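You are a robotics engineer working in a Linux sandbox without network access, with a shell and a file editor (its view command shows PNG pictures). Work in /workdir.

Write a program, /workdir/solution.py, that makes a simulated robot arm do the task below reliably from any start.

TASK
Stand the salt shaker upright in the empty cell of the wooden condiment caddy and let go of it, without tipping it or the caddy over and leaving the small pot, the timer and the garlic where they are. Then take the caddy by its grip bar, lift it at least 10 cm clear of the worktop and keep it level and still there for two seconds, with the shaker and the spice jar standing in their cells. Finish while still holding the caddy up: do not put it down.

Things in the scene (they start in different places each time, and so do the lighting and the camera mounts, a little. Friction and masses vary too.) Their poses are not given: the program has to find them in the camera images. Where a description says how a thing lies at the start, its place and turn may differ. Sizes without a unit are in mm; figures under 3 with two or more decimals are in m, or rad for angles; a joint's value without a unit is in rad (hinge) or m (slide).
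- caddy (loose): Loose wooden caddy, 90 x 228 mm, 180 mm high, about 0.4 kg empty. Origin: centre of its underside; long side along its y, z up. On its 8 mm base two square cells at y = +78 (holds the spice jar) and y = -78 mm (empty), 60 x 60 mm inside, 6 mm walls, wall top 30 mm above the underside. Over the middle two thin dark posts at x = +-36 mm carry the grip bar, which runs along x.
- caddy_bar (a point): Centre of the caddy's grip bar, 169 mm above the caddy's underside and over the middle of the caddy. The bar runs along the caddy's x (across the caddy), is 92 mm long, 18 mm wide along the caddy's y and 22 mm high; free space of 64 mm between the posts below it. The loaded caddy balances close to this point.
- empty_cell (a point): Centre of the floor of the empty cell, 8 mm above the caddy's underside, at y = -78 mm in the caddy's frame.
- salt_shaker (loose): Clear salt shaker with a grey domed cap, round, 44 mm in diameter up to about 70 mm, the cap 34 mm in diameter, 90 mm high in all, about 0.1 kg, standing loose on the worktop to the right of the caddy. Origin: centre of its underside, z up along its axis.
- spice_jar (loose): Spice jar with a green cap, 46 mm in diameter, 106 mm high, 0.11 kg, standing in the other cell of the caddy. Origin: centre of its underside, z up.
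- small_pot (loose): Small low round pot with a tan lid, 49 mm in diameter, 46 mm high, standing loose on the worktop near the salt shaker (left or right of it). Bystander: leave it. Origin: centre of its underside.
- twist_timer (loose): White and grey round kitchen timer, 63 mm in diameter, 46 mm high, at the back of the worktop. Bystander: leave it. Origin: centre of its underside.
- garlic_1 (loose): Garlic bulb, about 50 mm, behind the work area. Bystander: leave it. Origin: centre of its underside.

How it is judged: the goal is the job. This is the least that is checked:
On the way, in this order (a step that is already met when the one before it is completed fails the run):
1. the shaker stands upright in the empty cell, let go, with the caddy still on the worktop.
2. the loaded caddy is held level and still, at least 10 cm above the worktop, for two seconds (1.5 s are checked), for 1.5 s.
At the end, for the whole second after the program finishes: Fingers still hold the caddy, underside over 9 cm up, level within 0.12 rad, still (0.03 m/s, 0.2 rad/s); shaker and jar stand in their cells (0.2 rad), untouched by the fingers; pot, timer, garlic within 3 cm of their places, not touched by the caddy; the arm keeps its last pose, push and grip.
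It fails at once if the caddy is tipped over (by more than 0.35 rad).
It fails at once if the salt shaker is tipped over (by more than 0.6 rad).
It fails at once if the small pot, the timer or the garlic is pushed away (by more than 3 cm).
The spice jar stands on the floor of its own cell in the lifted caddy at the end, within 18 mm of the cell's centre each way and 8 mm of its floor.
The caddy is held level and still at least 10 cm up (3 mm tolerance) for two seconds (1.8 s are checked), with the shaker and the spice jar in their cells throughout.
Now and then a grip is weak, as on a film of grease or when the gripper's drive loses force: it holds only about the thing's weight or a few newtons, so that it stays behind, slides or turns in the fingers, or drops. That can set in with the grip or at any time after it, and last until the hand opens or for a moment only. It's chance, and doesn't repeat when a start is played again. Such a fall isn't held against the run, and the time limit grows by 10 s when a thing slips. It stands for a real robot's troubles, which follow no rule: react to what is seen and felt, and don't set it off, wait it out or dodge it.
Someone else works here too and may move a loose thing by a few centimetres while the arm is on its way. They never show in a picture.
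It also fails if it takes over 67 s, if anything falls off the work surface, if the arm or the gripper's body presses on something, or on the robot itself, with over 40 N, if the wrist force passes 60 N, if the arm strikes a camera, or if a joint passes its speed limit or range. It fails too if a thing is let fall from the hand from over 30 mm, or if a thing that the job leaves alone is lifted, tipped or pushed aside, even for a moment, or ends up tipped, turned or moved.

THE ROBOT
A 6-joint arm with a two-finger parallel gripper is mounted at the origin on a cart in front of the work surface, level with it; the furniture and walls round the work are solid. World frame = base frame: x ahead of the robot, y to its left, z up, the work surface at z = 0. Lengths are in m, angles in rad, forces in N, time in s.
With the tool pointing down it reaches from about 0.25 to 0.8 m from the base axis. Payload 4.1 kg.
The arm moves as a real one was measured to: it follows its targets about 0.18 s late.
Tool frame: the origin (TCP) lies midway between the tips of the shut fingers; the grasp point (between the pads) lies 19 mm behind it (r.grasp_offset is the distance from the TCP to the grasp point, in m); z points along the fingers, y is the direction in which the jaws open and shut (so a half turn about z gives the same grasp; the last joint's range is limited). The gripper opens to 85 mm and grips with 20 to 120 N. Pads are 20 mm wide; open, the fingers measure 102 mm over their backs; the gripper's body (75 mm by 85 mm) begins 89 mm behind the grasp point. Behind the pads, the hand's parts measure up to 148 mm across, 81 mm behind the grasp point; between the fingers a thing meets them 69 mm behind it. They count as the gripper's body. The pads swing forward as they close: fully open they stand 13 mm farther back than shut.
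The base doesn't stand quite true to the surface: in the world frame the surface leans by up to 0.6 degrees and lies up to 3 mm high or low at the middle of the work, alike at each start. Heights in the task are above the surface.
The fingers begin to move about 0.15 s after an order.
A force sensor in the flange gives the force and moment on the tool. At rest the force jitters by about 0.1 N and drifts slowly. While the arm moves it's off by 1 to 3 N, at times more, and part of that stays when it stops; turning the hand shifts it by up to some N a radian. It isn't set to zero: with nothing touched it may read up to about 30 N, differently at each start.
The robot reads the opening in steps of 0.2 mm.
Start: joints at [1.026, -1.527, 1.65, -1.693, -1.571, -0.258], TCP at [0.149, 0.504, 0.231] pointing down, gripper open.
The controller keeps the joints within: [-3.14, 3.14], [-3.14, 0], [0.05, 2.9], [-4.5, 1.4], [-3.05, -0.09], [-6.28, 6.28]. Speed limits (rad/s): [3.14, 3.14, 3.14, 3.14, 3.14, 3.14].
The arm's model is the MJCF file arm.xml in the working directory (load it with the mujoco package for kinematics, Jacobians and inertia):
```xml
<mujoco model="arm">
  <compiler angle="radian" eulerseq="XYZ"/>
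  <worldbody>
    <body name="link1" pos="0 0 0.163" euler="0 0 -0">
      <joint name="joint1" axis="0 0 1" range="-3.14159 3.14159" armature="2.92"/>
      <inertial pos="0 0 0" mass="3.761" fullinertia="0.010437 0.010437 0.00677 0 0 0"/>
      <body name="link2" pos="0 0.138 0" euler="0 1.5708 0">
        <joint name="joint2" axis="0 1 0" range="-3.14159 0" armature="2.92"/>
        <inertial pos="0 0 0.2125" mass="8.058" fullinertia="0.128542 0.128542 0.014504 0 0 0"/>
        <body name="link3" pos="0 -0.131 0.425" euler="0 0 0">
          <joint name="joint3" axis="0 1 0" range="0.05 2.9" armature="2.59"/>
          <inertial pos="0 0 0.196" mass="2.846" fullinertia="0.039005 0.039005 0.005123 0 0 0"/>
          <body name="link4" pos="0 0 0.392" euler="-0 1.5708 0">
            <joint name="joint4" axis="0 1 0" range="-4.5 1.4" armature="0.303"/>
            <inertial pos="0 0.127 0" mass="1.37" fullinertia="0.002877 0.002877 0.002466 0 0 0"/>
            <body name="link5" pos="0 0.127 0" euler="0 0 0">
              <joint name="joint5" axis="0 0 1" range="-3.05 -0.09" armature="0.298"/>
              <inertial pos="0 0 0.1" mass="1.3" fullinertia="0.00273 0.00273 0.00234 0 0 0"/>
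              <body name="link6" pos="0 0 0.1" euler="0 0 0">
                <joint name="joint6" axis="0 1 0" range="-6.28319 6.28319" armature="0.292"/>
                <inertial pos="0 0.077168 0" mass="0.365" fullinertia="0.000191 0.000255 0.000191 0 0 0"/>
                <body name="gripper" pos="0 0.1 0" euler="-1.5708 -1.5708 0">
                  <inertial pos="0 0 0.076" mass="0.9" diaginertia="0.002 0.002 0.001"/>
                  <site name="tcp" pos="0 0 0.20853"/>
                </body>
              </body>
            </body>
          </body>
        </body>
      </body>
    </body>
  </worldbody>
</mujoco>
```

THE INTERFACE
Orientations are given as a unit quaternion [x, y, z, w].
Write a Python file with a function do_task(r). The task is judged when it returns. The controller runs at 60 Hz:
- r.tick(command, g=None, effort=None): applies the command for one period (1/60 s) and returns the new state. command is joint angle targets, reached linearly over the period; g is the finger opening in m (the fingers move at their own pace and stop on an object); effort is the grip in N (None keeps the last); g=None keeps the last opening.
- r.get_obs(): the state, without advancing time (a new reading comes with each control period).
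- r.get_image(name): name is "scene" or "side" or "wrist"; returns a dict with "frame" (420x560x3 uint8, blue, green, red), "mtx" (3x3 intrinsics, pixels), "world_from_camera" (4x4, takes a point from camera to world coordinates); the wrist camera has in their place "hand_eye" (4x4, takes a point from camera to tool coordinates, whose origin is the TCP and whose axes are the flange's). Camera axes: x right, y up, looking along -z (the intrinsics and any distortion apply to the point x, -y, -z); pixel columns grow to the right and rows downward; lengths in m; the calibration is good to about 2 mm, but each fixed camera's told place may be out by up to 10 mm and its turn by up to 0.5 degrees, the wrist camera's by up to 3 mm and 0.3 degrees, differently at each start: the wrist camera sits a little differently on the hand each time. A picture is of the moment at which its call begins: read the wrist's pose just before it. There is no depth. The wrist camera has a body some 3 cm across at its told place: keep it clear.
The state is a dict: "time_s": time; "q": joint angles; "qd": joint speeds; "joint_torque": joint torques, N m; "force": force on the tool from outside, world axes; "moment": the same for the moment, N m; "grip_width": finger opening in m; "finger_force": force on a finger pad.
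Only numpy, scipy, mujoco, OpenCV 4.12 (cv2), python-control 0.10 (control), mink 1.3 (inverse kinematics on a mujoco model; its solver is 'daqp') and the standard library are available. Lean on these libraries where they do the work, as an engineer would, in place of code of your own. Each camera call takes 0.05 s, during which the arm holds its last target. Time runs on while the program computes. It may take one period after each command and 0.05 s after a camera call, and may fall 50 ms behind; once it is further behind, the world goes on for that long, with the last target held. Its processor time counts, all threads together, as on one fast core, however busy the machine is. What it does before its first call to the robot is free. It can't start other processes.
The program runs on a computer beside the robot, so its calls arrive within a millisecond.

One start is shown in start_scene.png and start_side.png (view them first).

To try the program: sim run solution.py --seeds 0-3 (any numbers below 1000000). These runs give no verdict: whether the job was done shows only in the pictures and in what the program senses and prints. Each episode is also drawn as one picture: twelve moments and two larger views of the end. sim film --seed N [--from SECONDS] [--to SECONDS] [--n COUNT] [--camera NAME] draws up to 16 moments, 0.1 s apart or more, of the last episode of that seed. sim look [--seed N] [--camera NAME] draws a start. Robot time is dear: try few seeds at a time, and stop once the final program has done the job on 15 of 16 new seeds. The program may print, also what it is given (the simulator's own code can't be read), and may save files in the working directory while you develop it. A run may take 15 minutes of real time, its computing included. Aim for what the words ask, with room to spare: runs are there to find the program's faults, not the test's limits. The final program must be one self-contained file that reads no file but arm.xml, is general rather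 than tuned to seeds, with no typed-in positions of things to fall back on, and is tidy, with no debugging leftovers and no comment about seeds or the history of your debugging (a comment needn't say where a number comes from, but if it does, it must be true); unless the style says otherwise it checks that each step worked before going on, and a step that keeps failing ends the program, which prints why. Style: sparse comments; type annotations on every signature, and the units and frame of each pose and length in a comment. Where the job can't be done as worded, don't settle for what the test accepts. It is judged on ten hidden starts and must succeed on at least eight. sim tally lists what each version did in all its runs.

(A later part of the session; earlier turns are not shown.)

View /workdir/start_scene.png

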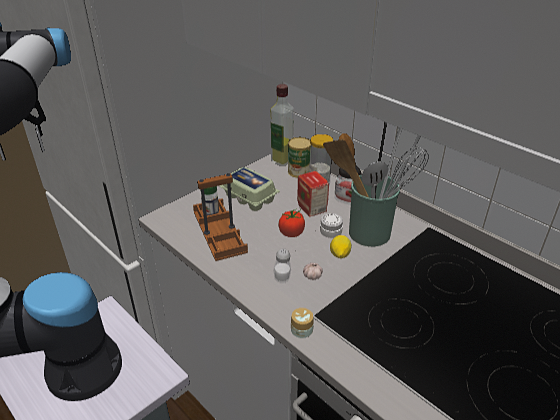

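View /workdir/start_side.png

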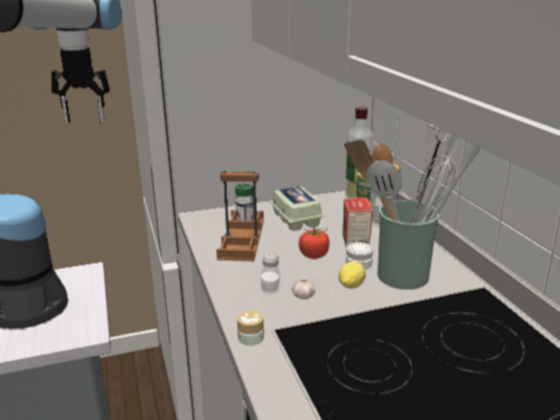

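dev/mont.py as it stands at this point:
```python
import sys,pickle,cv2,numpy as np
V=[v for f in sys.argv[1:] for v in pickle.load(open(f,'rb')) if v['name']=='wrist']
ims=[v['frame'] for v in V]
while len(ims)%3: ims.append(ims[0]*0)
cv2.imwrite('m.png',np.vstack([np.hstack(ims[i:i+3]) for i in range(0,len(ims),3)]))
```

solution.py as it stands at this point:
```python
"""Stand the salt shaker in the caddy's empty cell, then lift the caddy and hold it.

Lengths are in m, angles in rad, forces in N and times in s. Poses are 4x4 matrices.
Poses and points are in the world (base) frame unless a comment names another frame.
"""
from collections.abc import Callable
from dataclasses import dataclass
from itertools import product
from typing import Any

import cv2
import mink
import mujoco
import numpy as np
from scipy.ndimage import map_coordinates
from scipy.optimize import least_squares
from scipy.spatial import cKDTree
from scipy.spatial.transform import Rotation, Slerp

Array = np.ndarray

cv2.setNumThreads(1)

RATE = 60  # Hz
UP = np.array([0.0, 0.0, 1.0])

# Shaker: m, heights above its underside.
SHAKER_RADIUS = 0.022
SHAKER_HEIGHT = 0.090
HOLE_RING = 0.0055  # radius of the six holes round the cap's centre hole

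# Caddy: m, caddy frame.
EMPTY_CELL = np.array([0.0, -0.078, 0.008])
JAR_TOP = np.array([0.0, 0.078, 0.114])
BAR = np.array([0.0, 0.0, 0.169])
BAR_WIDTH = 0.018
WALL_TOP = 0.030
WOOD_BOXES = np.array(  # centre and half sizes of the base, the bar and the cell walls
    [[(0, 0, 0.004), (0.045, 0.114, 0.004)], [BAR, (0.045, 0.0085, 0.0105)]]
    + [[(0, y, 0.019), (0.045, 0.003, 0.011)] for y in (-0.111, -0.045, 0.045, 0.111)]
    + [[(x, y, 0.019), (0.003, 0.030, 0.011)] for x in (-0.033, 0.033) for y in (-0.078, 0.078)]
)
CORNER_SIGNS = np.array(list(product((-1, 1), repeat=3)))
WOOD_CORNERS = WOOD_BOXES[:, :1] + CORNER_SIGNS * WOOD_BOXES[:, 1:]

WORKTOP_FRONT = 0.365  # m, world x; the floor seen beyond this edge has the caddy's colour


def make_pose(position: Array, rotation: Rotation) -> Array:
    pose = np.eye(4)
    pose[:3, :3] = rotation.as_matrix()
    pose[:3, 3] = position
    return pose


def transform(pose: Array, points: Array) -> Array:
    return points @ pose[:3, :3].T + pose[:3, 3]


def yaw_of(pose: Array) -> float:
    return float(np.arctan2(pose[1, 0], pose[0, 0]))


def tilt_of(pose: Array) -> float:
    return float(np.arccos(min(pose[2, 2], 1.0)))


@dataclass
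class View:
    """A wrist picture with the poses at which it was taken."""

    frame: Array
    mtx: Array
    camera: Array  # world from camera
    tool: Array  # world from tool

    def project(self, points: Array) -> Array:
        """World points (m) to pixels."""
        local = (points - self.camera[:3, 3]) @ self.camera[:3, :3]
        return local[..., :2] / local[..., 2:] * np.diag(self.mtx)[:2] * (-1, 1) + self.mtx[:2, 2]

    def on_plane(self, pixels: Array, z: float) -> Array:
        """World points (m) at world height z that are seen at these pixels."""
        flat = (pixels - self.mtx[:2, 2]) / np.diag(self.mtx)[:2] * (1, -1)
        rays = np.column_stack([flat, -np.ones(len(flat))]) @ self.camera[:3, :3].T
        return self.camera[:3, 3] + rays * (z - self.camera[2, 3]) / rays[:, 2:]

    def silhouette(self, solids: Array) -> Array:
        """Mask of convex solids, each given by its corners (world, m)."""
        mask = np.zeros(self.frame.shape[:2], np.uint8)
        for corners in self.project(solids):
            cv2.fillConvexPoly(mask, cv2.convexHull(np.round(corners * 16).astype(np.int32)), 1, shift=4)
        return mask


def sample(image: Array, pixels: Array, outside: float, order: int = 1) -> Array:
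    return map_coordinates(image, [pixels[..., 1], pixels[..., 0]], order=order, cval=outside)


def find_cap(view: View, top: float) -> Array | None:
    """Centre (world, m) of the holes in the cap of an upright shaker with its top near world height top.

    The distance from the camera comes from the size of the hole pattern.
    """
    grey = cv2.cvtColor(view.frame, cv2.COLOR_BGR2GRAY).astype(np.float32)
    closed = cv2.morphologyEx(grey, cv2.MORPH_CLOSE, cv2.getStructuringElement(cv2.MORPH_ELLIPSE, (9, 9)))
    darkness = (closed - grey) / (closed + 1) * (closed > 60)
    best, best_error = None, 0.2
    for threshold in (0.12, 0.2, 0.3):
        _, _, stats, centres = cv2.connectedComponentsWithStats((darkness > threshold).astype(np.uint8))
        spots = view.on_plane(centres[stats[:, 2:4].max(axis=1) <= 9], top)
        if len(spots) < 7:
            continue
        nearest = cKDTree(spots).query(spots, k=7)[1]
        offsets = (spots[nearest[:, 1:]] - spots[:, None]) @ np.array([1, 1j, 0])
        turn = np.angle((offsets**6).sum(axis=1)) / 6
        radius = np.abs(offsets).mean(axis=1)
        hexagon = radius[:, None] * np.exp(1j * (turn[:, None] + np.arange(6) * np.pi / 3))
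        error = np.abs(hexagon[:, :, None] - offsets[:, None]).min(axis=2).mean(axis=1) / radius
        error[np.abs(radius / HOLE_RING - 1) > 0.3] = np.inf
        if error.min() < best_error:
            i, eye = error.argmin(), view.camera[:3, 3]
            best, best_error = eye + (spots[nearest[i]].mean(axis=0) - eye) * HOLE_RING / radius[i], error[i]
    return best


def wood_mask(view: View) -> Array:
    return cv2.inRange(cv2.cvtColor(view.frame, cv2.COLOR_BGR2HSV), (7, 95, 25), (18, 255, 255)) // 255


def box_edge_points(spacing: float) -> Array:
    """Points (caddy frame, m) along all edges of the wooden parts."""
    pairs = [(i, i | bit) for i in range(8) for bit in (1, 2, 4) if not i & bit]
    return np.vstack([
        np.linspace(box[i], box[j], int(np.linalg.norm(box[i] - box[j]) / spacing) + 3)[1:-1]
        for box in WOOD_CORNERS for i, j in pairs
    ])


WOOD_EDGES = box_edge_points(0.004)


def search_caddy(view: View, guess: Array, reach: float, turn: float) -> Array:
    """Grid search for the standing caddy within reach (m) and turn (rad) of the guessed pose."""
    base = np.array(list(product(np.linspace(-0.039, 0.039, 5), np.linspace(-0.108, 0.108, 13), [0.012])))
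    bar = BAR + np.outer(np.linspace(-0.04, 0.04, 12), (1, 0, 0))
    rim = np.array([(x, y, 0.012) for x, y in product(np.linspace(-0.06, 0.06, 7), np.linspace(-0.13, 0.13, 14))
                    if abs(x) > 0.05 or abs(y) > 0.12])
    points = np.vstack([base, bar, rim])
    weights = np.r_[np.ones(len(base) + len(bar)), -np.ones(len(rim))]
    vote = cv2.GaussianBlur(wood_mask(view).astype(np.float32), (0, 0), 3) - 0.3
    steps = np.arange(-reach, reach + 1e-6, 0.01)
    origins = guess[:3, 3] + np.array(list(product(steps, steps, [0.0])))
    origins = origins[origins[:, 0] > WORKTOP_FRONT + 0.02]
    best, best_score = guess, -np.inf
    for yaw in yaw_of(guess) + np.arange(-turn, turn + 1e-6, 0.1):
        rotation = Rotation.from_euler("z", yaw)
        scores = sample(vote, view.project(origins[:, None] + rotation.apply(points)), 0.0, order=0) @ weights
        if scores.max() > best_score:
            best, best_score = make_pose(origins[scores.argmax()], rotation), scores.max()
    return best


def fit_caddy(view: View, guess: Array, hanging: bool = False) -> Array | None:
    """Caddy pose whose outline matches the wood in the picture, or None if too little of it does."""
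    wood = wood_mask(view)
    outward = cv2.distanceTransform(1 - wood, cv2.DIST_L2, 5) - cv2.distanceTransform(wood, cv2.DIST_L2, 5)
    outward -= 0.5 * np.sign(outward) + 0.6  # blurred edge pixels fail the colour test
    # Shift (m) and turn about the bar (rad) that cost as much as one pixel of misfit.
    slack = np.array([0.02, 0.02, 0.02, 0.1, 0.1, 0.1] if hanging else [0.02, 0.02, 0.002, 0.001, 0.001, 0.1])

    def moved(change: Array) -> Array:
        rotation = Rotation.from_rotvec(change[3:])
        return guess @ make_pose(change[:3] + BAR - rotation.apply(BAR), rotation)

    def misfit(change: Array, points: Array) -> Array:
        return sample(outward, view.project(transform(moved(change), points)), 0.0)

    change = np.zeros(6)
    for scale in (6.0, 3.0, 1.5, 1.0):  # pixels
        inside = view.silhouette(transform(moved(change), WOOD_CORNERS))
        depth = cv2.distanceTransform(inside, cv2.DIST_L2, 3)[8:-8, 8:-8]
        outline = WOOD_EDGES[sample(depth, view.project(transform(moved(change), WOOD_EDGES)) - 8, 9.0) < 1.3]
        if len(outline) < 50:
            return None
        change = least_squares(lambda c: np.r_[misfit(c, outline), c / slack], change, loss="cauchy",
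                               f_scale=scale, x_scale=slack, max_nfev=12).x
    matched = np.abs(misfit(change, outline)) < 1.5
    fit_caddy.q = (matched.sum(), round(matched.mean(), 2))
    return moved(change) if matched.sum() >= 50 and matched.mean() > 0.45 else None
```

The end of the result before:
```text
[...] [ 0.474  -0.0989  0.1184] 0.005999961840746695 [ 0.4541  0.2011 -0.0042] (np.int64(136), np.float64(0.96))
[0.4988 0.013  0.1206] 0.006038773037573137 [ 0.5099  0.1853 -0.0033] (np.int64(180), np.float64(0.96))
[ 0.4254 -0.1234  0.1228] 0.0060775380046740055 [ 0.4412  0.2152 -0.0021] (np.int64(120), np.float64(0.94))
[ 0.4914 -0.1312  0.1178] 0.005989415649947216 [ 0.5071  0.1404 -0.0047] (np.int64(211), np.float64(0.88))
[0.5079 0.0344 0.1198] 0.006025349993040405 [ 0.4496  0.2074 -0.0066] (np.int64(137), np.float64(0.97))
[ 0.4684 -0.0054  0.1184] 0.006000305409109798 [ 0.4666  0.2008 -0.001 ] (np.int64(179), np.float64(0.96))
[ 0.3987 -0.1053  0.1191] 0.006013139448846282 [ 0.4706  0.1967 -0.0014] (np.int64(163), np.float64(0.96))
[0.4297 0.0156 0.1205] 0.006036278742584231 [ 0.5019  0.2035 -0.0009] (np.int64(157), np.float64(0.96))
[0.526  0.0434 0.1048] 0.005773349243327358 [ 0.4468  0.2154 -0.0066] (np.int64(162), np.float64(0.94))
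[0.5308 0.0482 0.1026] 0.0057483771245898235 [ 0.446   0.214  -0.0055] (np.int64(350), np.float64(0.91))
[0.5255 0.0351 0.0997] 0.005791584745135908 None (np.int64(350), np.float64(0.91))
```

```bash
cd /workdir; python - <<'E'
s=open('solution.py').read()
s=s.replace('''    """Centre (world, m) of the holes in the cap of an upright shaker with its top near world height top.

    The distance from the camera comes from the size of the hole pattern.
    """''','''    """Centre (world, m) of the holes in the cap of an upright shaker whose top is at world height top."""''')
s=s.replace('''            i, eye = error.argmin(), view.camera[:3, 3]
            best, best_error = eye + (spots[nearest[i]].mean(axis=0) - eye) * HOLE_RING / radius[i], error[i]
''','''            best, best_error = spots[nearest[error.argmin()]].mean(axis=0), error.min()
            find_cap.q = radius[error.argmin()]
''').replace('HOLE_RING = 0.0055','HOLE_RING = 0.006')
s=s.replace('''WORKTOP_FRONT = 0.365  # m, world x; the floor seen beyond this edge has the caddy's colour
''','''# Furniture and viewpoints: m, world frame.
WORKTOP_FRONT = 0.365  # x; the floor seen beyond this edge has the caddy's colour
WRIST_LIMIT = 0.53  # greatest x of the raised wrist that keeps it off the wall cupboards
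CORNER_VIA = np.array([0.20, 0.28, 0.30])  # TCP waypoint round the tall cabinet
VIEWPOINTS = np.array([[0.41, 0.03, 0.30], [0.41, 0.15, 0.28], [0.42, -0.08, 0.24]])  # TCP

# Hand: the tool leans towards its camera side, whose direction seen from above is its heading.
LEAN = 0.28
WRIST_LENGTH = 0.309  # TCP to wrist centre
OPEN = 0.085
SHAKER_GRIP, BAR_GRIP = 30.0, 90.0
CELL_HEADING = 1.5 * np.pi - 0.55  # caddy frame; keeps the hand off the bar and the cupboards

# Heights above the worktop, m.
SHAKER_GRASP_Z = 0.036  # TCP; the fingertips stay above the cell walls
SHAKER_HOVER_Z = 0.110  # TCP
CARRY_Z = 0.062  # shaker's underside; clears the pot and the garlic
BAR_GRASP_Z = 0.145  # TCP
BAR_HOVER_Z = 0.205  # TCP
LIFT_Z = 0.125  # caddy's underside

HOLD_TIME = 2.5
ATTEMPTS = 4


class Setback(Exception):
    """A step did not work; the job is taken up again from a fresh survey."""
''')
s+='''

def clutter(view: View, cap: Array) -> Array:
    """Points (world xy, m) where something other than the shaker stands on the worktop."""
    lab = cv2.cvtColor(cv2.GaussianBlur(view.frame, (0, 0), 1.5), cv2.COLOR_BGR2Lab)[::3, ::3]
    contrast = (lab.astype(float) - cv2.medianBlur(np.ascontiguousarray(lab), 61)) / (20, 4, 5)
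    angles = np.linspace(0, 2 * np.pi, 16)
    ring = (SHAKER_RADIUS + 0.004) * np.column_stack([np.cos(angles), np.sin(angles), 0 * angles])
    shaker = view.silhouette(np.vstack([cap + ring, cap + ring - SHAKER_HEIGHT * UP])[None])[::3, ::3]
    taken = (np.linalg.norm(contrast, axis=2) > 1) & (shaker == 0)
    pixels = 3 * np.argwhere(cv2.morphologyEx(taken.astype(np.uint8), cv2.MORPH_OPEN, np.ones((3, 3))))[:, ::-1]
    return view.on_plane(pixels[pixels[:, 1] < FINGER_ROW], 0.03)[:, :2]


def jar_in_cell(view: View, caddy: Array) -> bool:
    """Whether the jar's green cap shows where it would with the jar standing in its cell."""
    green = cv2.inRange(cv2.cvtColor(view.frame, cv2.COLOR_BGR2HSV), (40, 80, 25), (85, 255, 255)) // 255
    lid = view.silhouette(transform(caddy, JAR_TOP + CORNER_SIGNS * (0.02, 0.02, 0.002))[None])
    jar_in_cell.q = (green & lid).sum() / max(lid.sum(),1)
    return bool((green & lid).sum() > 0.2 * lid.sum())


def in_cell(cap: Array, caddy: Array) -> bool:
    return bool(np.abs(transform(np.linalg.inv(caddy), cap) - EMPTY_CELL)[:2].max() < 0.014)


def hand_rotation(heading: float) -> Rotation:
    return Rotation.from_euler("ZYX", [heading, LEAN, np.pi])


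class Arm:
    """Straight-line TCP moves, the gripper and the wrist camera."""

    def __init__(self, robot: Any) -> None:
        model = mujoco.MjModel.from_xml_path("arm.xml")
        self.commanded, self.measured = mink.Configuration(model), mink.Configuration(model)
        self.task = mink.FrameTask("tcp", "site", position_cost=1.0, orientation_cost=0.3)
        self.robot = robot
        self.state = robot.get_obs()
        self.commanded.update(self.state["q"])

    @property
    def target(self) -> Array:
        """Commanded TCP pose."""
        return self.commanded.get_transform_frame_to_world("tcp", "site").as_matrix()

    @property
    def pose(self) -> Array:
        """Measured TCP pose."""
        self.measured.update(self.state["q"])
        return self.measured.get_transform_frame_to_world("tcp", "site").as_matrix()

    def wait(self, duration: float) -> None:
        for _ in range(round(duration * RATE)):
            self.state = self.robot.tick(self.commanded.q)

    def settle(self) -> None:
        self.wait(0.2)
        for _ in range(RATE // 2):
            if np.abs(self.state["qd"]).max() < 0.008:
                break
            self.wait(1 / RATE)

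    def step(self, pose: Array) -> None:
        """Command a nearby TCP pose, over several periods if a joint would be too fast."""
        start = self.commanded.q
        self.task.set_target(mink.SE3.from_matrix(pose))
        for _ in range(2):
            self.commanded.integrate_inplace(mink.solve_ik(self.commanded, [self.task], 1.0, "daqp", 1e-8), 1.0)
        periods = int(np.abs(self.commanded.q - start).max() * RATE / MAX_JOINT_SPEED) + 1
        for q in np.linspace(start, self.commanded.q, periods + 1)[1:]:
            self.state = self.robot.tick(q)

    def move(self, position: Array, heading: float | None = None, speed: float = 0.2,
             watch: Callable[[], None] | None = None) -> None:
        """Move the TCP to a position (world, m) at a mean speed (m/s); watch is called every period."""
        start, force = self.target, self.state["force"]
        first = Rotation.from_matrix(start[:3, :3])
        last = first if heading is None else hand_rotation(heading)
        turn = Slerp([0, 1], Rotation.concatenate([first, last]))
        distance = np.linalg.norm(position - start[:3, 3])
        duration = max(distance / speed, (first.inv() * last).magnitude() / 0.8, 2.5 * np.sqrt(distance), 0.2)
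        for u in np.linspace(0, 1, int(duration * RATE) + 1)[1:]:
            s = min(u**3 * (10 - 15 * u + 6 * u**2), 1.0)
            self.step(make_pose(start[:3, 3] + s * (position - start[:3, 3]), turn(s)))
            if np.linalg.norm(self.state["force"] - force) > BUMP_FORCE:
                self.halt()
                raise Setback("the hand ran into something")
            if watch:
                watch()

    def shift(self, offset: Array, speed: float = 0.2, watch: Callable[[], None] | None = None) -> None:
        """Move the TCP by an offset (world, m)."""
        self.move(self.target[:3, 3] + offset, speed=speed, watch=watch)

    def halt(self) -> None:
        """Take the target back to where the arm is now."""
        start, end = self.commanded.q, self.state["q"]
        self.commanded.update(end)
        periods = int(np.abs(end - start).max() * RATE / MAX_JOINT_SPEED) + 1
        for q in np.linspace(start, end, periods + 1)[1:]:
            self.state = self.robot.tick(q)

    def touch_down(self, lowest: float, speed: float) -> bool:
        """Lower the TCP at speed (m/s) until the load is borne or it is at world height lowest."""
        pose, forces = self.target, [self.state["force"][2]]
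        while self.pose[2, 3] > lowest + 0.0005:
            pose[2, 3] = max(pose[2, 3] - speed / RATE, lowest)
            self.step(pose)
            forces.append(self.state["force"][2])
            if forces[-1] - np.median(forces[-40:]) > TOUCH_FORCE:
                self.halt()
                return True
        return False

    def set_fingers(self, opening: float, effort: float | None = None) -> float:
        """Command an opening (m), wait until the fingers stand still and return the opening reached."""
        self.state = self.robot.tick(self.commanded.q, opening, effort)
        self.wait(0.25)
        for _ in range(25):
            before = self.state["grip_width"]
            self.wait(0.1)
            if abs(self.state["grip_width"] - before) < 0.0003:
                break
        return self.state["grip_width"]

    def snap(self) -> View:
        self.state = self.robot.get_obs()
        tool, image = self.pose, self.robot.get_image("wrist")
        return View(image["frame"], image["mtx"], tool @ image["hand_eye"], tool)

    def look(self) -> View:
        self.settle()
        return self.snap()


class Job:
    def __init__(self, robot: Any) -> None:
        self.arm = Arm(robot)
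        self.caddy = np.eye(4)  # pose of the caddy as last seen standing
        self.cap = np.zeros(3)  # top of the shaker as last seen standing (world, m)
        self.clutter = np.zeros((0, 2))  # world xy, m
        self.held_cap = np.zeros(3)  # top of the gripped shaker (tool frame, m)
        self.side_error = 0.0  # how far the camera sees things off along the tool's y, m

    @property
    def cell(self) -> Array:
        """Centre of the floor of the shaker's cell (world, m)."""
        return transform(self.caddy, EMPTY_CELL)

    def track_caddy(self, view: View) -> None:
        """Update the standing caddy's pose, which someone may have changed."""
        level = make_pose(self.caddy[:3, 3], Rotation.from_euler("z", yaw_of(self.caddy)))
        caddy = fit_caddy(view, search_caddy(view, level, 0.06, 0.4))
        print("caddy", self.arm.state["time_s"], None if caddy is None else (caddy[:3, 3].round(4), round(yaw_of(caddy), 3)), fit_caddy.q)
        if caddy is None:
            raise Setback("lost sight of the caddy")
        self.caddy = caddy

    def survey(self) -> None:
        """Find the caddy, the shaker and what stands round them."""
        caddy = cap = None
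        for viewpoint in VIEWPOINTS:
            self.arm.move(viewpoint, np.pi, speed=0.25)
            view = self.arm.look()
            if caddy is None:
                centre = view.on_plane(np.array([[0.75, 0.4]]) * view.frame.shape[1::-1], 0.0)[0]
                caddy = fit_caddy(view, search_caddy(view, make_pose(centre, Rotation.identity()), 0.14, 0.8))
            if cap is None and (cap := find_cap(view, SHAKER_HEIGHT)) is not None:
                self.clutter = clutter(view, cap)
            if caddy is not None and cap is not None:
                self.caddy, self.cap = caddy, cap
                print("survey", caddy[:3, 3].round(4), round(yaw_of(caddy), 3), cap.round(4), fit_caddy.q)
                return
        raise Setback("cannot find the caddy" if caddy is None else "cannot find the shaker standing upright")

    def pick_heading(self) -> float:
        """Heading (rad) at which the open fingers have most room beside the shaker."""
        headings = np.linspace(np.pi - 0.4, 1.5 * np.pi, 20)
        jaws = np.column_stack([-np.sin(headings), np.cos(headings)])
        fingers = self.cap[:2] + np.array([-0.05, -0.035, 0.035, 0.05])[:, None, None] * jaws
        room = cKDTree(self.clutter).query(fingers)[0].min(axis=0)
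        return headings[np.argmax(np.minimum(room, 0.04) - 0.005 * np.abs(headings - 1.2 * np.pi))]

    def sight_shaker(self) -> View:
        view = self.arm.look()
        cap = find_cap(view, self.cap[2])
        print("cap", self.arm.state["time_s"], cap, find_cap.q)
        if cap is None:
            raise Setback("lost sight of the shaker")
        self.cap = cap
        return view

    def pick_shaker(self) -> None:
        arm, heading = self.arm, self.pick_heading()
        print("heading", heading)
        # With the hand leaning, the pads' middle lies this far towards the camera side of the TCP.
        pads = arm.robot.grasp_offset * np.sin(LEAN) * np.array([np.cos(heading), np.sin(heading), 0.0])
        for _ in range(3):
            aim = self.cap
            arm.move(aim - pads + (SHAKER_HOVER_Z - SHAKER_HEIGHT) * UP, heading)
            high = self.sight_shaker()
            if np.linalg.norm(self.cap - aim) < 0.008:
                break
        else:
            raise Setback("the shaker does not stay in one place")
        aim = self.cap
        arm.move(aim - pads + (SHAKER_GRASP_Z - SHAKER_HEIGHT) * UP, speed=0.08)
        low = self.sight_shaker()
        if np.linalg.norm(self.cap - aim) > 0.012:
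            raise Setback("the shaker was moved during the approach")
        self.cap = triangulate([high.camera[:3, 3], low.camera[:3, 3]], [aim, self.cap])
        print("tri", self.cap)
        if abs(self.cap[2] - SHAKER_HEIGHT) > 0.012:
            raise Setback("the two views of the shaker disagree")
        arm.move(self.cap - pads + (SHAKER_GRASP_Z - SHAKER_HEIGHT) * UP)
        width = arm.set_fingers(0.0, SHAKER_GRIP)
        print("width", width, arm.state["finger_force"])
        if abs(width - 2 * SHAKER_RADIUS) > 0.006:
            raise Setback(f"the fingers closed to {width * 1000:.0f} mm, which is not the shaker")
        view = self.sight_shaker()
        self.held_cap = transform(np.linalg.inv(view.tool), self.cap)
        self.side_error = self.held_cap[1]
        print("held", self.held_cap)

    def check_shaker_held(self, view: View) -> None:
        expected = transform(view.tool, self.held_cap)
        cap = find_cap(view, expected[2])
        print("inhand", self.arm.state["time_s"], None if cap is None else (cap - expected).round(4), self.arm.state["grip_width"], self.arm.state["finger_force"])
        if cap is None or np.linalg.norm(cap - expected) > 0.004:
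            raise Setback("the shaker slipped")

    def carry(self, base: Array, heading: float, speed: float = 0.12) -> View:
        """Bring the gripped shaker's underside to base (world, m) and check that it is still held."""
        self.arm.move(base + SHAKER_HEIGHT * UP - hand_rotation(heading).apply(self.held_cap), heading, speed)
        view = self.arm.look()
        self.check_shaker_held(view)
        return view

    def place_shaker(self) -> None:
        arm = self.arm
        self.carry(self.cap + (CARRY_Z - SHAKER_HEIGHT) * UP, yaw_of(arm.target), 0.08)
        for offset in ((0, -0.04, CARRY_Z), (0, 0, CARRY_Z), (0, 0, WALL_TOP + 0.008)):
            for _ in range(3):
                before = self.cell
                base = transform(self.caddy, EMPTY_CELL * (1, 1, 0) + offset)
                self.track_caddy(self.carry(base, yaw_of(self.caddy) + CELL_HEADING))
                if np.linalg.norm((self.cell - before)[:2]) < (0.02 if offset[1] else 0.004):
                    break
            else:
                raise Setback("the caddy does not stay in one place")
        seated = self.cell + SHAKER_HEIGHT * UP - arm.target[:3, :3] @ self.held_cap
        arm.move(np.r_[seated[:2], arm.target[2, 3]])
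        touched = arm.touch_down(seated[2] - 0.01, 0.015)
        print("touch", touched, arm.pose[2, 3] - seated[2], arm.state["time_s"])
        if arm.pose[2, 3] - seated[2] > 0.01:
            raise Setback("the shaker caught on the cell's wall")
        arm.set_fingers(0.07)
        arm.shift((SHAKER_HOVER_Z - SHAKER_GRASP_Z) * UP, 0.1)

    def withdraw(self) -> None:
        """Raise the empty hand above the caddy's bar, keeping the wrist off the wall cupboards."""
        arm = self.arm
        if arm.target[2, 3] < SHAKER_HOVER_Z:
            arm.move(np.r_[arm.target[:2, 3], SHAKER_HOVER_Z], speed=0.1)
        wrist = transform(arm.target, -WRIST_LENGTH * UP)
        arm.shift(np.array([min(WRIST_LIMIT - wrist[0], 0.0), 0.0, max(BAR_HOVER_Z + 0.01 - arm.target[2, 3], 0.0)]))

    def check_load(self, view: View, caddy: Array) -> None:
        cap = find_cap(view, transform(caddy, EMPTY_CELL)[2] + SHAKER_HEIGHT)
        ok = jar_in_cell(view, caddy)
        print("load", None if cap is None else transform(np.linalg.inv(caddy), cap).round(4), jar_in_cell.q)
        if cap is None or not in_cell(cap, caddy):
            raise Setback("the shaker is not standing in its cell")
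        if not ok:
            raise Setback("the spice jar is not standing in its cell")

    def bar_position(self, z: float) -> Array:
        """TCP position (world, m) at height z above the worktop that lines the pads up with the bar."""
        rotation = hand_rotation(yaw_of(self.caddy) + np.pi)
        middle = transform(self.caddy, BAR) - rotation.apply([0.0, self.side_error, BAR_GRASP_Z - BAR[2]])
        return np.r_[middle[:2], self.caddy[2, 3] + z]

    def grip_bar(self) -> None:
        arm = self.arm
        for z in (BAR_HOVER_Z, BAR_GRASP_Z):
            for _ in range(3):
                aim, yaw = self.bar_position(z), yaw_of(self.caddy)
                arm.move(aim, yaw + np.pi, speed=0.12)
                view = arm.look()
                self.track_caddy(view)
                if np.linalg.norm(self.bar_position(z) - aim) < 0.004 and abs(yaw_of(self.caddy) - yaw) < 0.04:
                    break
            else:
                raise Setback("the caddy does not stay in one place")
            self.check_load(view, self.caddy)
        width = arm.set_fingers(0.0, BAR_GRIP)
        print("width", width, arm.state["finger_force"])
        if abs(width - BAR_WIDTH) > 0.005:
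            raise Setback(f"the fingers closed to {width * 1000:.0f} mm, which is not the bar")

    def lift_caddy(self) -> None:
        arm = self.arm
        view = arm.look()
        held = np.linalg.inv(view.tool) @ self.caddy
        for dz in (0.015, LIFT_Z - 0.015, 0, 0, 0, 0, 0):
            if dz:
                arm.shift(dz * UP, 0.07)
            else:
                arm.wait(0.25)
            view = arm.look()
            caddy = fit_caddy(view, view.tool @ held, hanging=True)
            print("lift", arm.state["time_s"], None if caddy is None else ((caddy - view.tool @ held)[:3, 3].round(4), caddy[2, 3].round(4), round(tilt_of(caddy), 3)), fit_caddy.q, arm.state["force"].round(1), arm.state["grip_width"], arm.state["finger_force"])
        self.check_load(view, caddy)


def do_task(r: Any) -> None:
    job = Job(r)
    try:
        job.arm.move(CORNER_VIA, 0.75 * np.pi, speed=0.25)
        job.survey()
        job.pick_shaker()
        job.place_shaker()
        job.withdraw()
        job.grip_bar()
        job.lift_caddy()
    except Setback as setback:
        print(setback)
        job.arm.wait(1.0)
'''
s=s.replace('''def wood_mask(''','''def triangulate(eyes: list[Array], points: list[Array]) -> Array:
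    """Point nearest to the lines of sight from each eye through its point (all world, m)."""
    rays = np.array(points) - eyes
    rays /= np.linalg.norm(rays, axis=1, keepdims=True)
    across = np.eye(3) - rays[:, :, None] * rays[:, None]
    return np.linalg.solve(across.sum(axis=0), np.einsum("nij,nj->i", across, eyes))


def wood_mask(''',1)
s=s.replace('''HOLD_TIME = 2.5
''','''FINGER_ROW = 250  # the fingers fill the wrist picture below this pixel row
MAX_JOINT_SPEED = 2.0  # rad/s
BUMP_FORCE = 15.0
TOUCH_FORCE = 3.5
HOLD_TIME = 2.5
''')
open('solution.py','w').write(s)
E
cat > dev/wrap.txt <<'E'

import pickle as _p, time as _t
_do=do_task
class _R:
    def __init__(s,r): s.r=r; s.grasp_offset=r.grasp_offset; s.log=[]
    def tick(s,*a,**k):
        o=s.r.tick(*a,**k); s.log.append(o); return o
    def get_obs(s): return s.r.get_obs()
    def get_image(s,n): return s.r.get_image(n)
_V=[]
_snap=Arm.snap
def _s(self):
    v=_snap(self); _V.append(dict(frame=v.frame,K=v.mtx,T=v.camera,tool=v.tool,name='wrist',t=self.state['time_s'])); return v
Arm.snap=_s
def do_task(r):
    R=_R(r)
    try: _do(R)
    finally:
        n=f'data/r_{_t.time():.2f}'; print('log',n,R.log[-1]['time_s'])
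        _p.dump(_V,open(n+'.pkl','wb')); _p.dump(R.log,open(n+'.log','wb'))
E
cat > dev/go.sh <<'E'
cd /workdir; cat solution.py dev/wrap.txt > dev/run.py; sim run dev/run.py --seeds $1
E
sh dev/go.sh 10; python dev/mont.py $(ls data/r_*.pkl | tail -1)
```

View /workdir/m.png

```text
seed 10: ran (10.04 s, 0.21 s of it while the program computed)
  peaks (forces smoothed over 0.04 s; joint_speed as a share of its limit): {'wrist_N': 6.96, 'joint_speed': 0.52}
  printed:
    survey [ 0.4548  0.2012 -0.0061] -0.084 [ 0.484  -0.1066  0.09  ] (np.int64(198), np.float64(0.98))
    heading 3.467675510830018
    cap 5.5083 [ 0.48362155 -0.10790159  0.09      ] 0.005817452789001432
    cap 6.825 [ 0.48137537 -0.10852152  0.09      ] 0.005734919596492427
    tri [ 0.48686766 -0.10665741  0.08447912]
    width 0.037584 30.50251535631105
    the fingers closed to 38 mm, which is not the shaker
    log data/r_1799213885.08 8.7417
seed 10 drawn, picture: /workdir/pics/film_12_10.png
1 run
```

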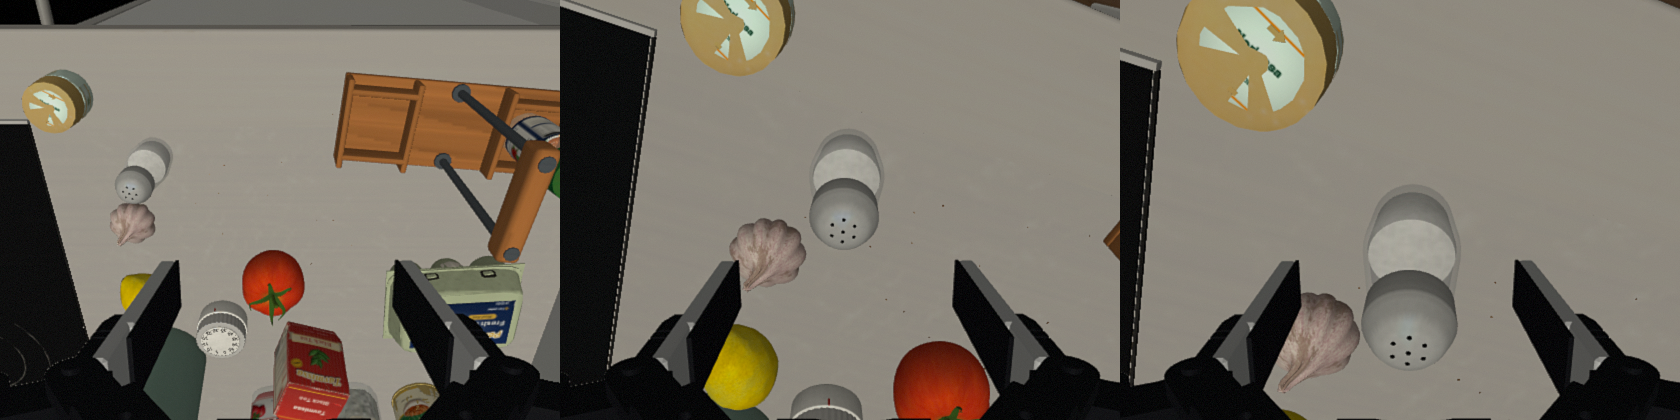

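```bash
cd /workdir; sim film --seed 10 --from 8 --to 10 --n 4 --camera wrist; python - <<'E'
import pickle,glob,numpy as np,cv2,sys
from solution import *
L=pickle.load(open(sorted(glob.glob('data/r_*.log'))[-1],'rb'))
for o in L[-120:-40:3]: print(o['time_s'],round(o['grip_width'],4),round(o['finger_force'],1),o['force'].round(1))
v=pickle.load(open(sorted(glob.glob('data/r_*.pkl'))[-1],'rb'))[2];w=View(v['frame'],v['K'],v['T'],v['tool'])
S=5;g=np.clip((v['frame'].astype(float)-100)*3,0,255).astype(np.uint8);big=cv2.resize(g,None,fx=S,fy=S,interpolation=cv2.INTER_CUBIC)
c=np.array([ 0.48686766,-0.10665741,0.08447912-.089]);y=v['tool'][:3,1]
for z in np.arange(0,.091,.01):
  for r,col in((.022,(0,0,255)),(.019,(0,255,0)),(.017,(255,0,0))):
    for s in(-1,1): cv2.circle(big,tuple(map(int,(w.project(c+z*UP+s*r*y)+.5)*S)),2,col,-1)
cv2.imwrite('m.png',big[170*S:390*S,200*S:380*S])
E
```

View /workdir/m.png

View /workdir/pics/film_12_10.png

```text
picture: /workdir/pics/part_0_10.png
6.7083 0.0854 0.0 [ 8.7 26.3 17.4]
6.7583 0.0854 0.0 [ 8.5 26.5 17.5]
6.8083 0.0854 0.0 [ 8.5 26.6 17.5]
6.9083 0.0854 0.0 [ 8.3 26.6 17.3]
6.9583 0.0854 0.0 [ 8.6 26.6 17.1]
7.0083 0.0854 0.0 [ 8.3 26.6 17.5]
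7.0583 0.0854 0.0 [ 8.9 26.3 17.2]
7.1083 0.0854 0.0 [ 8.3 26.4 16.5]
7.1583 0.0854 0.0 [ 8.8 26.3 16.7]
7.2083 0.0854 0.0 [ 9.1 26.5 16.5]
7.2583 0.0819 0.0 [ 8.9 26.3 16.9]
7.3083 0.0745 0.0 [ 8.8 26.5 17.6]
7.3583 0.067 0.0 [ 8.3 26.7 17.6]
7.4083 0.0594 0.0 [ 8.2 26.6 17.9]
7.4583 0.052 0.0 [ 8.3 27.  17.9]
7.5083 0.0445 0.7 [ 8.  28.9 19.2]
7.5583 0.0376 31.8 [ 5.6 26.8 32.2]
7.6083 0.0376 30.5 [ 6.1 26.3 23.9]
7.6583 0.0376 30.5 [ 6.1 26.3 23.8]
7.7083 0.0376 30.5 [ 6.1 26.4 23.9]
7.7583 0.0376 30.5 [ 6.1 26.5 23.8]
7.8083 0.0376 30.5 [ 6.3 26.7 23.9]
7.8583 0.0376 30.5 [ 6.2 26.4 24. ]
7.9083 0.0376 30.5 [ 6.2 26.4 24. ]
7.9583 0.0376 30.5 [ 6.2 26.5 23.9]
8.0083 0.0376 30.5 [ 6.  26.4 23.9]
8.0583 0.0376 30.5 [ 5.9 26.3 24. ]
```

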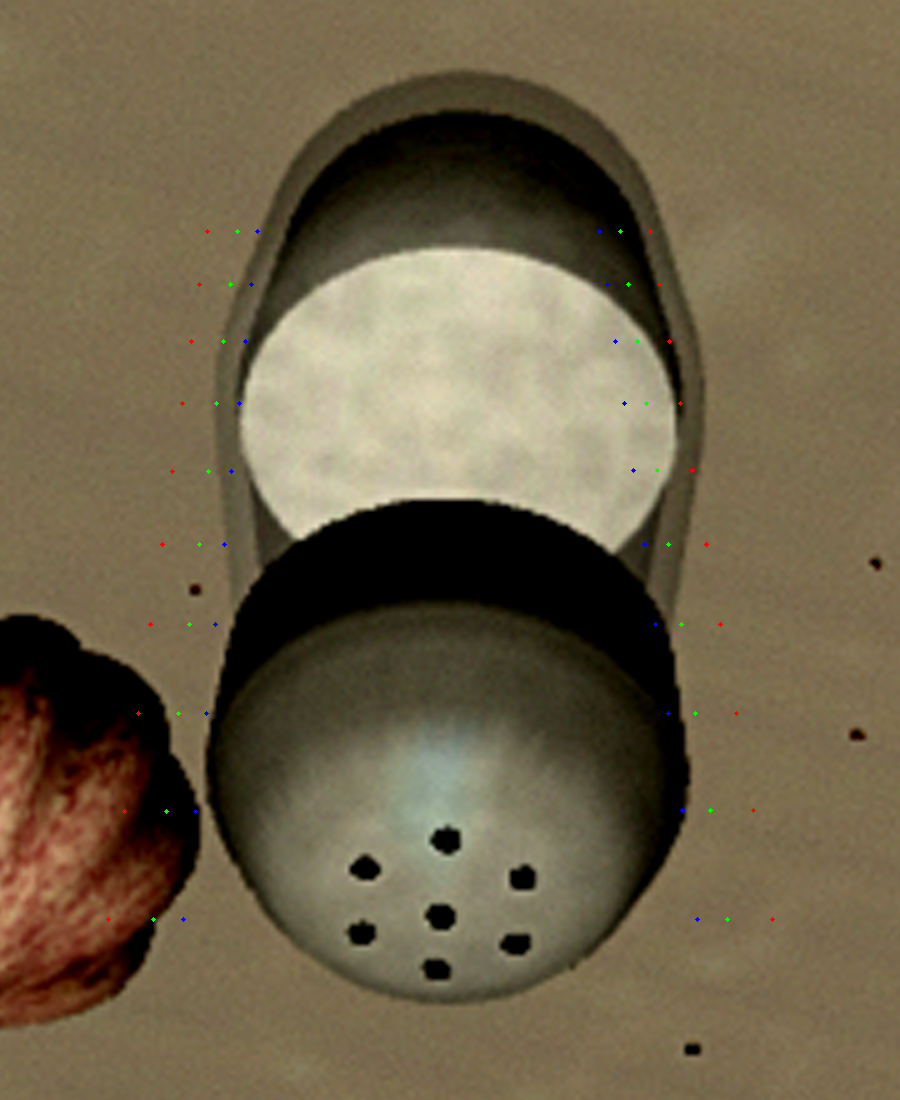

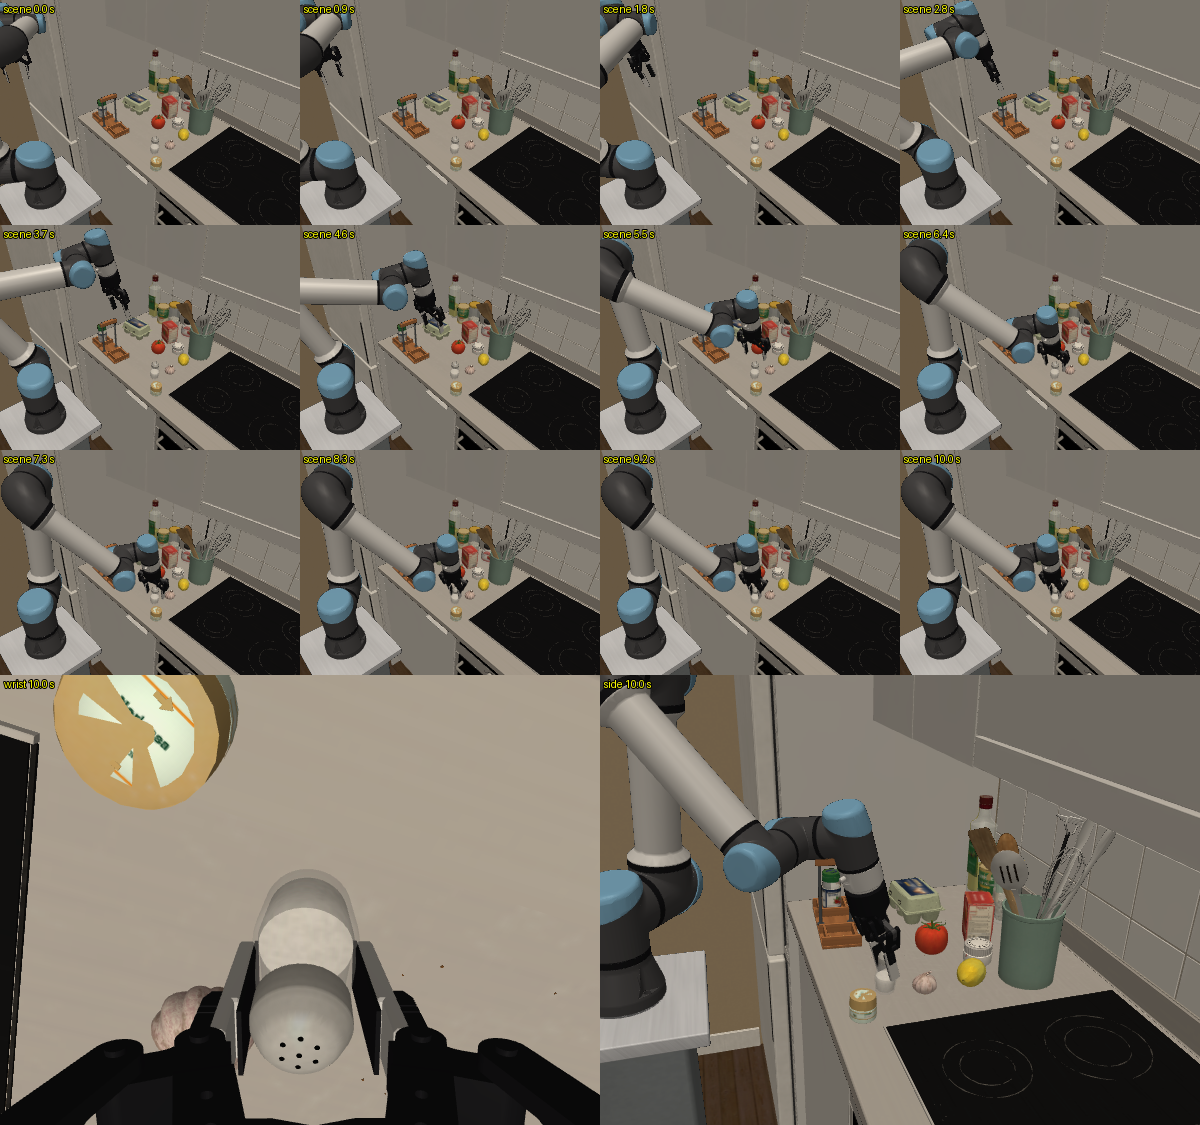

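```bash
cd /workdir; python - <<'E'
s=open('solution.py').read()
s=s.replace("SHAKER_GRASP_Z = 0.036  # TCP; the fingertips stay above the cell walls","SHAKER_GRASP_Z = 0.060  # TCP; the pads hold the cap, as the glass below it tapers")
s=s.replace("SHAKER_HOVER_Z = 0.110","SHAKER_HOVER_Z = 0.125")
s=s.replace("SHAKER_HEIGHT = 0.090\n","SHAKER_HEIGHT = 0.090\nCAP_DIAMETER = 0.034\n")
s=s.replace("abs(width - 2 * SHAKER_RADIUS) > 0.006","abs(width - CAP_DIAMETER) > 0.005")
s=s.replace("""        # With the hand leaning, the pads' middle lies this far towards the camera side of the TCP.
        pads = arm.robot.grasp_offset * np.sin(LEAN) *""","""        # With the hand leaning, the pads meet the cap this far towards the camera side of the TCP.
        pads = 0.012 * np.sin(LEAN) *""")
s=s.replace("yaw_of(self.caddy) + CELL_HEADING","min(yaw_of(self.caddy), 0.2) + CELL_HEADING")
s=s.replace("(SHAKER_HOVER_Z - SHAKER_GRASP_Z) * UP, 0.1","0.04 * UP, 0.1")
open('solution.py','w').write(s)
E
sh dev/go.sh 10; python dev/mont.py $(ls data/r_*.pkl | tail -1)
```

View /workdir/m.png

```text
seed 10: stopped at 11.71 s: the force at the wrist passed 60 N (11.71 s, 0.17 s of it while the program computed)
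  peaks (forces smoothed over 0.04 s; joint_speed as a share of its limit): {'wrist_N': 60.27, 'joint_speed': 0.52}
  printed:
    survey [ 0.4548  0.2012 -0.0061] -0.084 [ 0.484  -0.1066  0.09  ] (np.int64(198), np.float64(0.98))
    heading 3.467675510830018
    cap 5.4333 [ 0.4837928  -0.10789101  0.09      ] 0.005846973774389759
    cap 6.6333 [ 0.48229565 -0.10822937  0.09      ] 0.005813491493187081
    tri [ 0.48671441 -0.10675791  0.08470435]
    width 0.03132 29.691826659322942
    cap 7.75 [ 0.48760859 -0.10722464  0.08470435] 0.006018670086200949
    held [-0.00541986 -0.00050568 -0.02919927]
    inhand 8.9 [-0.0001  0.      0.    ] 0.03132 28.494630338705065
    inhand 10.8333 [-0.0001 -0.      0.    ] 0.03132 28.505567395563958
    caddy 10.8333 (array([ 0.4735,  0.3026, -0.2473]), -0.086) (np.int64(195), np.float64(0.64))
    log data/r_1799213975.50 11.7
seed 10 drawn, picture: /workdir/pics/film_13_10.png
1 run
```

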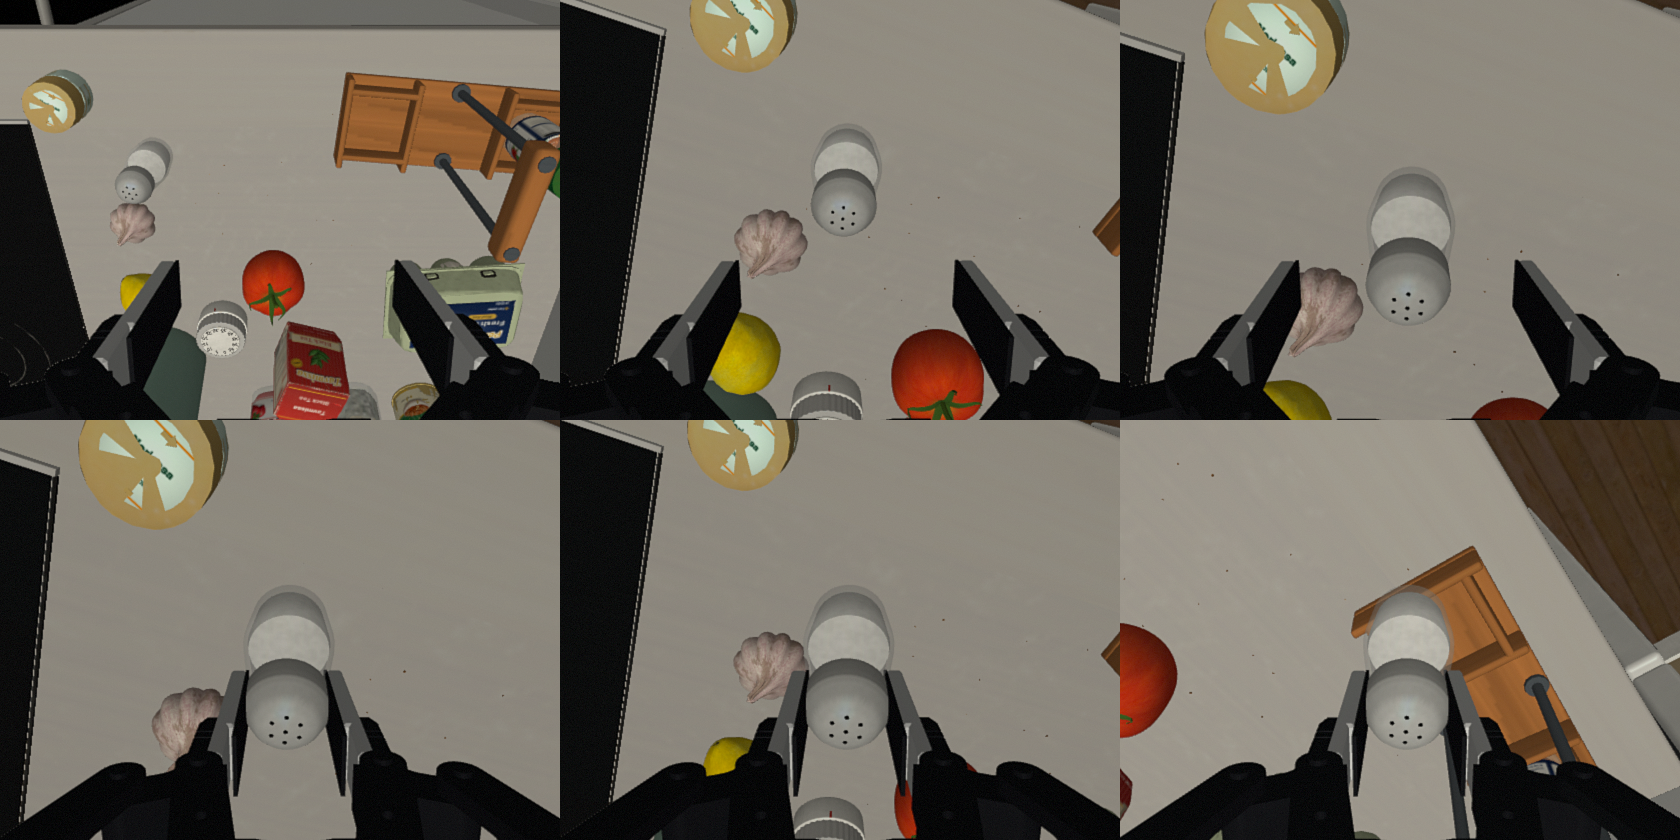

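```bash
cd /workdir; python - <<'E'
s=open('solution.py').read()
a=s.index('def fit_caddy');b=s.index('def clutter')
s=s[:a]+'''def fit_caddy(view: View, guess: Array, slack: Array) -> Array | None:
    """Caddy pose near the guess whose outline matches the wood in the picture, or None."""
    wood = wood_mask(view)
    outward = cv2.distanceTransform(1 - wood, cv2.DIST_L2, 5) - cv2.distanceTransform(wood, cv2.DIST_L2, 5)
    outward -= 0.5 * np.sign(outward) + 0.6  # blurred edge pixels fail the colour test
    hidden = cv2.dilate(view.hand | jar_mask(view) | ((view.frame.max(axis=2) < 70) & (wood == 0)), np.ones((3, 3)))
    hidden = cv2.dilate(cv2.erode(hidden, np.ones((5, 5))), np.ones((9, 9)))

    def moved(change: Array) -> Array:
        rotation = Rotation.from_rotvec(change[3:])
        return guess @ make_pose(change[:3] + BAR - rotation.apply(BAR), rotation)

    def misfit(change: Array, points: Array) -> Array:
        return sample(outward, view.project(transform(moved(change), points)), 0.0)

    def residuals(change: Array, points: Array, scale: float) -> Array:
        return np.r_[scale * np.arctan(misfit(change, points) / scale), change / slack]

    change = np.zeros(6)
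    for scale in (5.0, 2.5, 1.0, 1.0):  # pixels
        depth = cv2.distanceTransform(view.silhouette(transform(moved(change), WOOD_CORNERS)), cv2.DIST_L2, 3)
        pixels = view.project(transform(moved(change), WOOD_EDGES))
        outline = WOOD_EDGES[(sample(depth[8:-8, 8:-8], pixels - 8, 9.0) < 1.3) & (sample(hidden, pixels, 1, 0) == 0)]
        if len(outline) < 40:
            return None
        change = least_squares(residuals, change, x_scale=slack, max_nfev=12, args=(outline, scale)).x
    matched = np.abs(misfit(change, outline)) < 1.5
    fit_caddy.q = (int(matched.sum()), float(round(matched.mean(), 2)))
    plausible = np.linalg.norm(change[:3]) < 0.03 and np.linalg.norm(change[3:]) < 0.3
    return moved(change) if plausible and matched.mean() > 0.6 else None


'''+s[b:]
s=s.replace('''WOOD_CORNERS = WOOD_BOXES[:, :1] + CORNER_SIGNS * WOOD_BOXES[:, 1:]
''','''WOOD_CORNERS = WOOD_BOXES[:, :1] + CORNER_SIGNS * WOOD_BOXES[:, 1:]
# Shift (m) and turn (rad) of the caddy, in its frame, that cost a fit as much as one pixel of misfit.
FIRST_SIGHT = np.array([0.02, 0.02, 0.002, 0.001, 0.001, 0.1])
STANDING = np.array([0.02, 0.02, 0.0002, 0.001, 0.001, 0.1])
HANGING = np.array([0.01, 0.005, 0.01, 0.05, 0.05, 0.05])
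''')
s=s.replace('''    tool: Array  # world from tool
''','''    tool: Array  # world from tool
    opening: float  # m

    @cached_property
    def hand(self) -> Array:
        """Mask of the fingers, and of the shaker if they are closed on its cap."""
        fingers = np.array([(0, side * (self.opening / 2 + 0.006), -0.045) for side in (-1, 1)])
        solids = list(transform(self.tool, fingers[:, None] + CORNER_SIGNS * (0.012, 0.008, 0.045)))
        if abs(self.opening - CAP_DIAMETER) < 0.006:
            solids.append(shaker_hull(transform(self.tool, CAP_IN_HAND)))
        return self.silhouette(solids)
''')
s=s.replace('''    def silhouette(self, solids: Array) -> Array:''','''    def silhouette(self, solids: Iterable[Array]) -> Array:''')
s=s.replace('''        for corners in self.project(solids):
            cv2.fillConvexPoly(mask, cv2.convexHull(np.round(corners * 16).astype(np.int32)), 1, shift=4)''','''        for corners in solids:
            cv2.fillConvexPoly(mask, cv2.convexHull(np.round(self.project(corners) * 16).astype(np.int32)), 1, shift=4)''')
s=s.replace("from collections.abc import Callable","from collections.abc import Callable, Iterable").replace("from itertools","from functools import cached_property\nfrom itertools")
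s=s.replace('''@dataclass
class View''','''def shaker_hull(cap: Array) -> Array:
    """Points (world, m) that enclose, with a margin, the upright shaker whose top is at cap."""
    angles = np.linspace(0, 2 * np.pi, 16)
    ring = np.column_stack([np.cos(angles), np.sin(angles), np.zeros(16)])
    return cap + np.vstack([ring * CAP_DIAMETER / 2, ring * (SHAKER_RADIUS + 0.003) - SHAKER_HEIGHT * UP])


@dataclass
class View''')
s=s.replace('''    angles = np.linspace(0, 2 * np.pi, 16)
    ring = (SHAKER_RADIUS + 0.004) * np.column_stack([np.cos(angles), np.sin(angles), 0 * angles])
    shaker = view.silhouette(np.vstack([cap + ring, cap + ring - SHAKER_HEIGHT * UP])[None])[::3, ::3]
''','''    shaker = view.silhouette([shaker_hull(cap)])[::3, ::3]
''')
s=s.replace('''def box_edge_points''','''def jar_mask(view: View) -> Array:
    return cv2.inRange(cv2.cvtColor(view.frame, cv2.COLOR_BGR2HSV), (45, 90, 25), (85, 255, 255)) // 255


def box_edge_points''')
s=s.replace("green = cv2.inRange(cv2.cvtColor(view.frame, cv2.COLOR_BGR2HSV), (40, 80, 25), (85, 255, 255)) // 255","green = jar_mask(view)")
s=s.replace("OPEN = 0.085\n","OPEN = 0.085\nCAP_IN_HAND = np.array([-0.005, 0.0, -0.030])  # intended place of the gripped shaker's top, tool frame\n")
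s=s.replace('''tool @ image["hand_eye"], tool)''','''tool @ image["hand_eye"], tool, self.state["grip_width"])''')
s=s.replace("search_caddy(view, level, 0.06, 0.4))","search_caddy(view, level, 0.06, 0.4), STANDING)").replace("0.14, 0.8))","0.14, 0.8), FIRST_SIGHT)").replace("hanging=True","HANGING")
s=s.replace("(0, 0), 3) - 0.3\n","(0, 0), 3) - 0.3\n    vote[view.hand > 0] = 0\n")
open('solution.py','w').write(s)
E
sed -i "s/name='wrist',/name='wrist',opening=v.opening,/" dev/wrap.txt
cat > dev/t4.py <<'E'
import sys;sys.path.insert(0,'.')
import glob,pickle,time,numpy as np,cv2
from solution import *
np.set_printoptions(precision=4,suppress=True,linewidth=150)
f=sys.argv[1] if len(sys.argv)>1 else sorted(glob.glob('data/r_*.pkl'))[-1]
V=pickle.load(open(f,'rb'));W=[View(v['frame'],v['K'],v['T'],v['tool'],v.get('opening',.085 if i<3 else .0313)) for i,v in enumerate(V)]
c=fit_caddy(W[0],search_caddy(W[0],make_pose([.48,.16,0],Rotation.identity()),.13,.7),FIRST_SIGHT);print(c[:3,3],yaw_of(c))
ims=[]
for w in W[5:]:
    im=w.frame.copy();t=time.time()
    g=search_caddy(w,c,.06,.4);p=fit_caddy(w,g,STANDING)
    print(g[:3,3],None if p is None else (p[:3,3],yaw_of(p)),fit_caddy.q,time.time()-t)
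    cv2.drawContours(im,cv2.findContours(w.hand,0,1)[0],-1,(0,0,255))
    if p is not None:
        for q in w.project(transform(p,WOOD_EDGES)): cv2.circle(im,tuple(map(int,np.round(q))),0,(255,0,0))
    ims.append(im)
while len(ims)%3: ims.append(ims[0]*0)
cv2.imwrite('m.png',np.vstack([np.hstack(ims[i:i+3]) for i in range(0,len(ims),3)]))
E
python dev/t4.py
```

```text
[ 0.4547  0.2011 -0.0059] -0.08410219350788783
[ 0.4547  0.2011 -0.0059] (array([ 0.4535,  0.2046, -0.0058]), -0.0844620752626381) (126, 1.0) 0.06776547431945801
```

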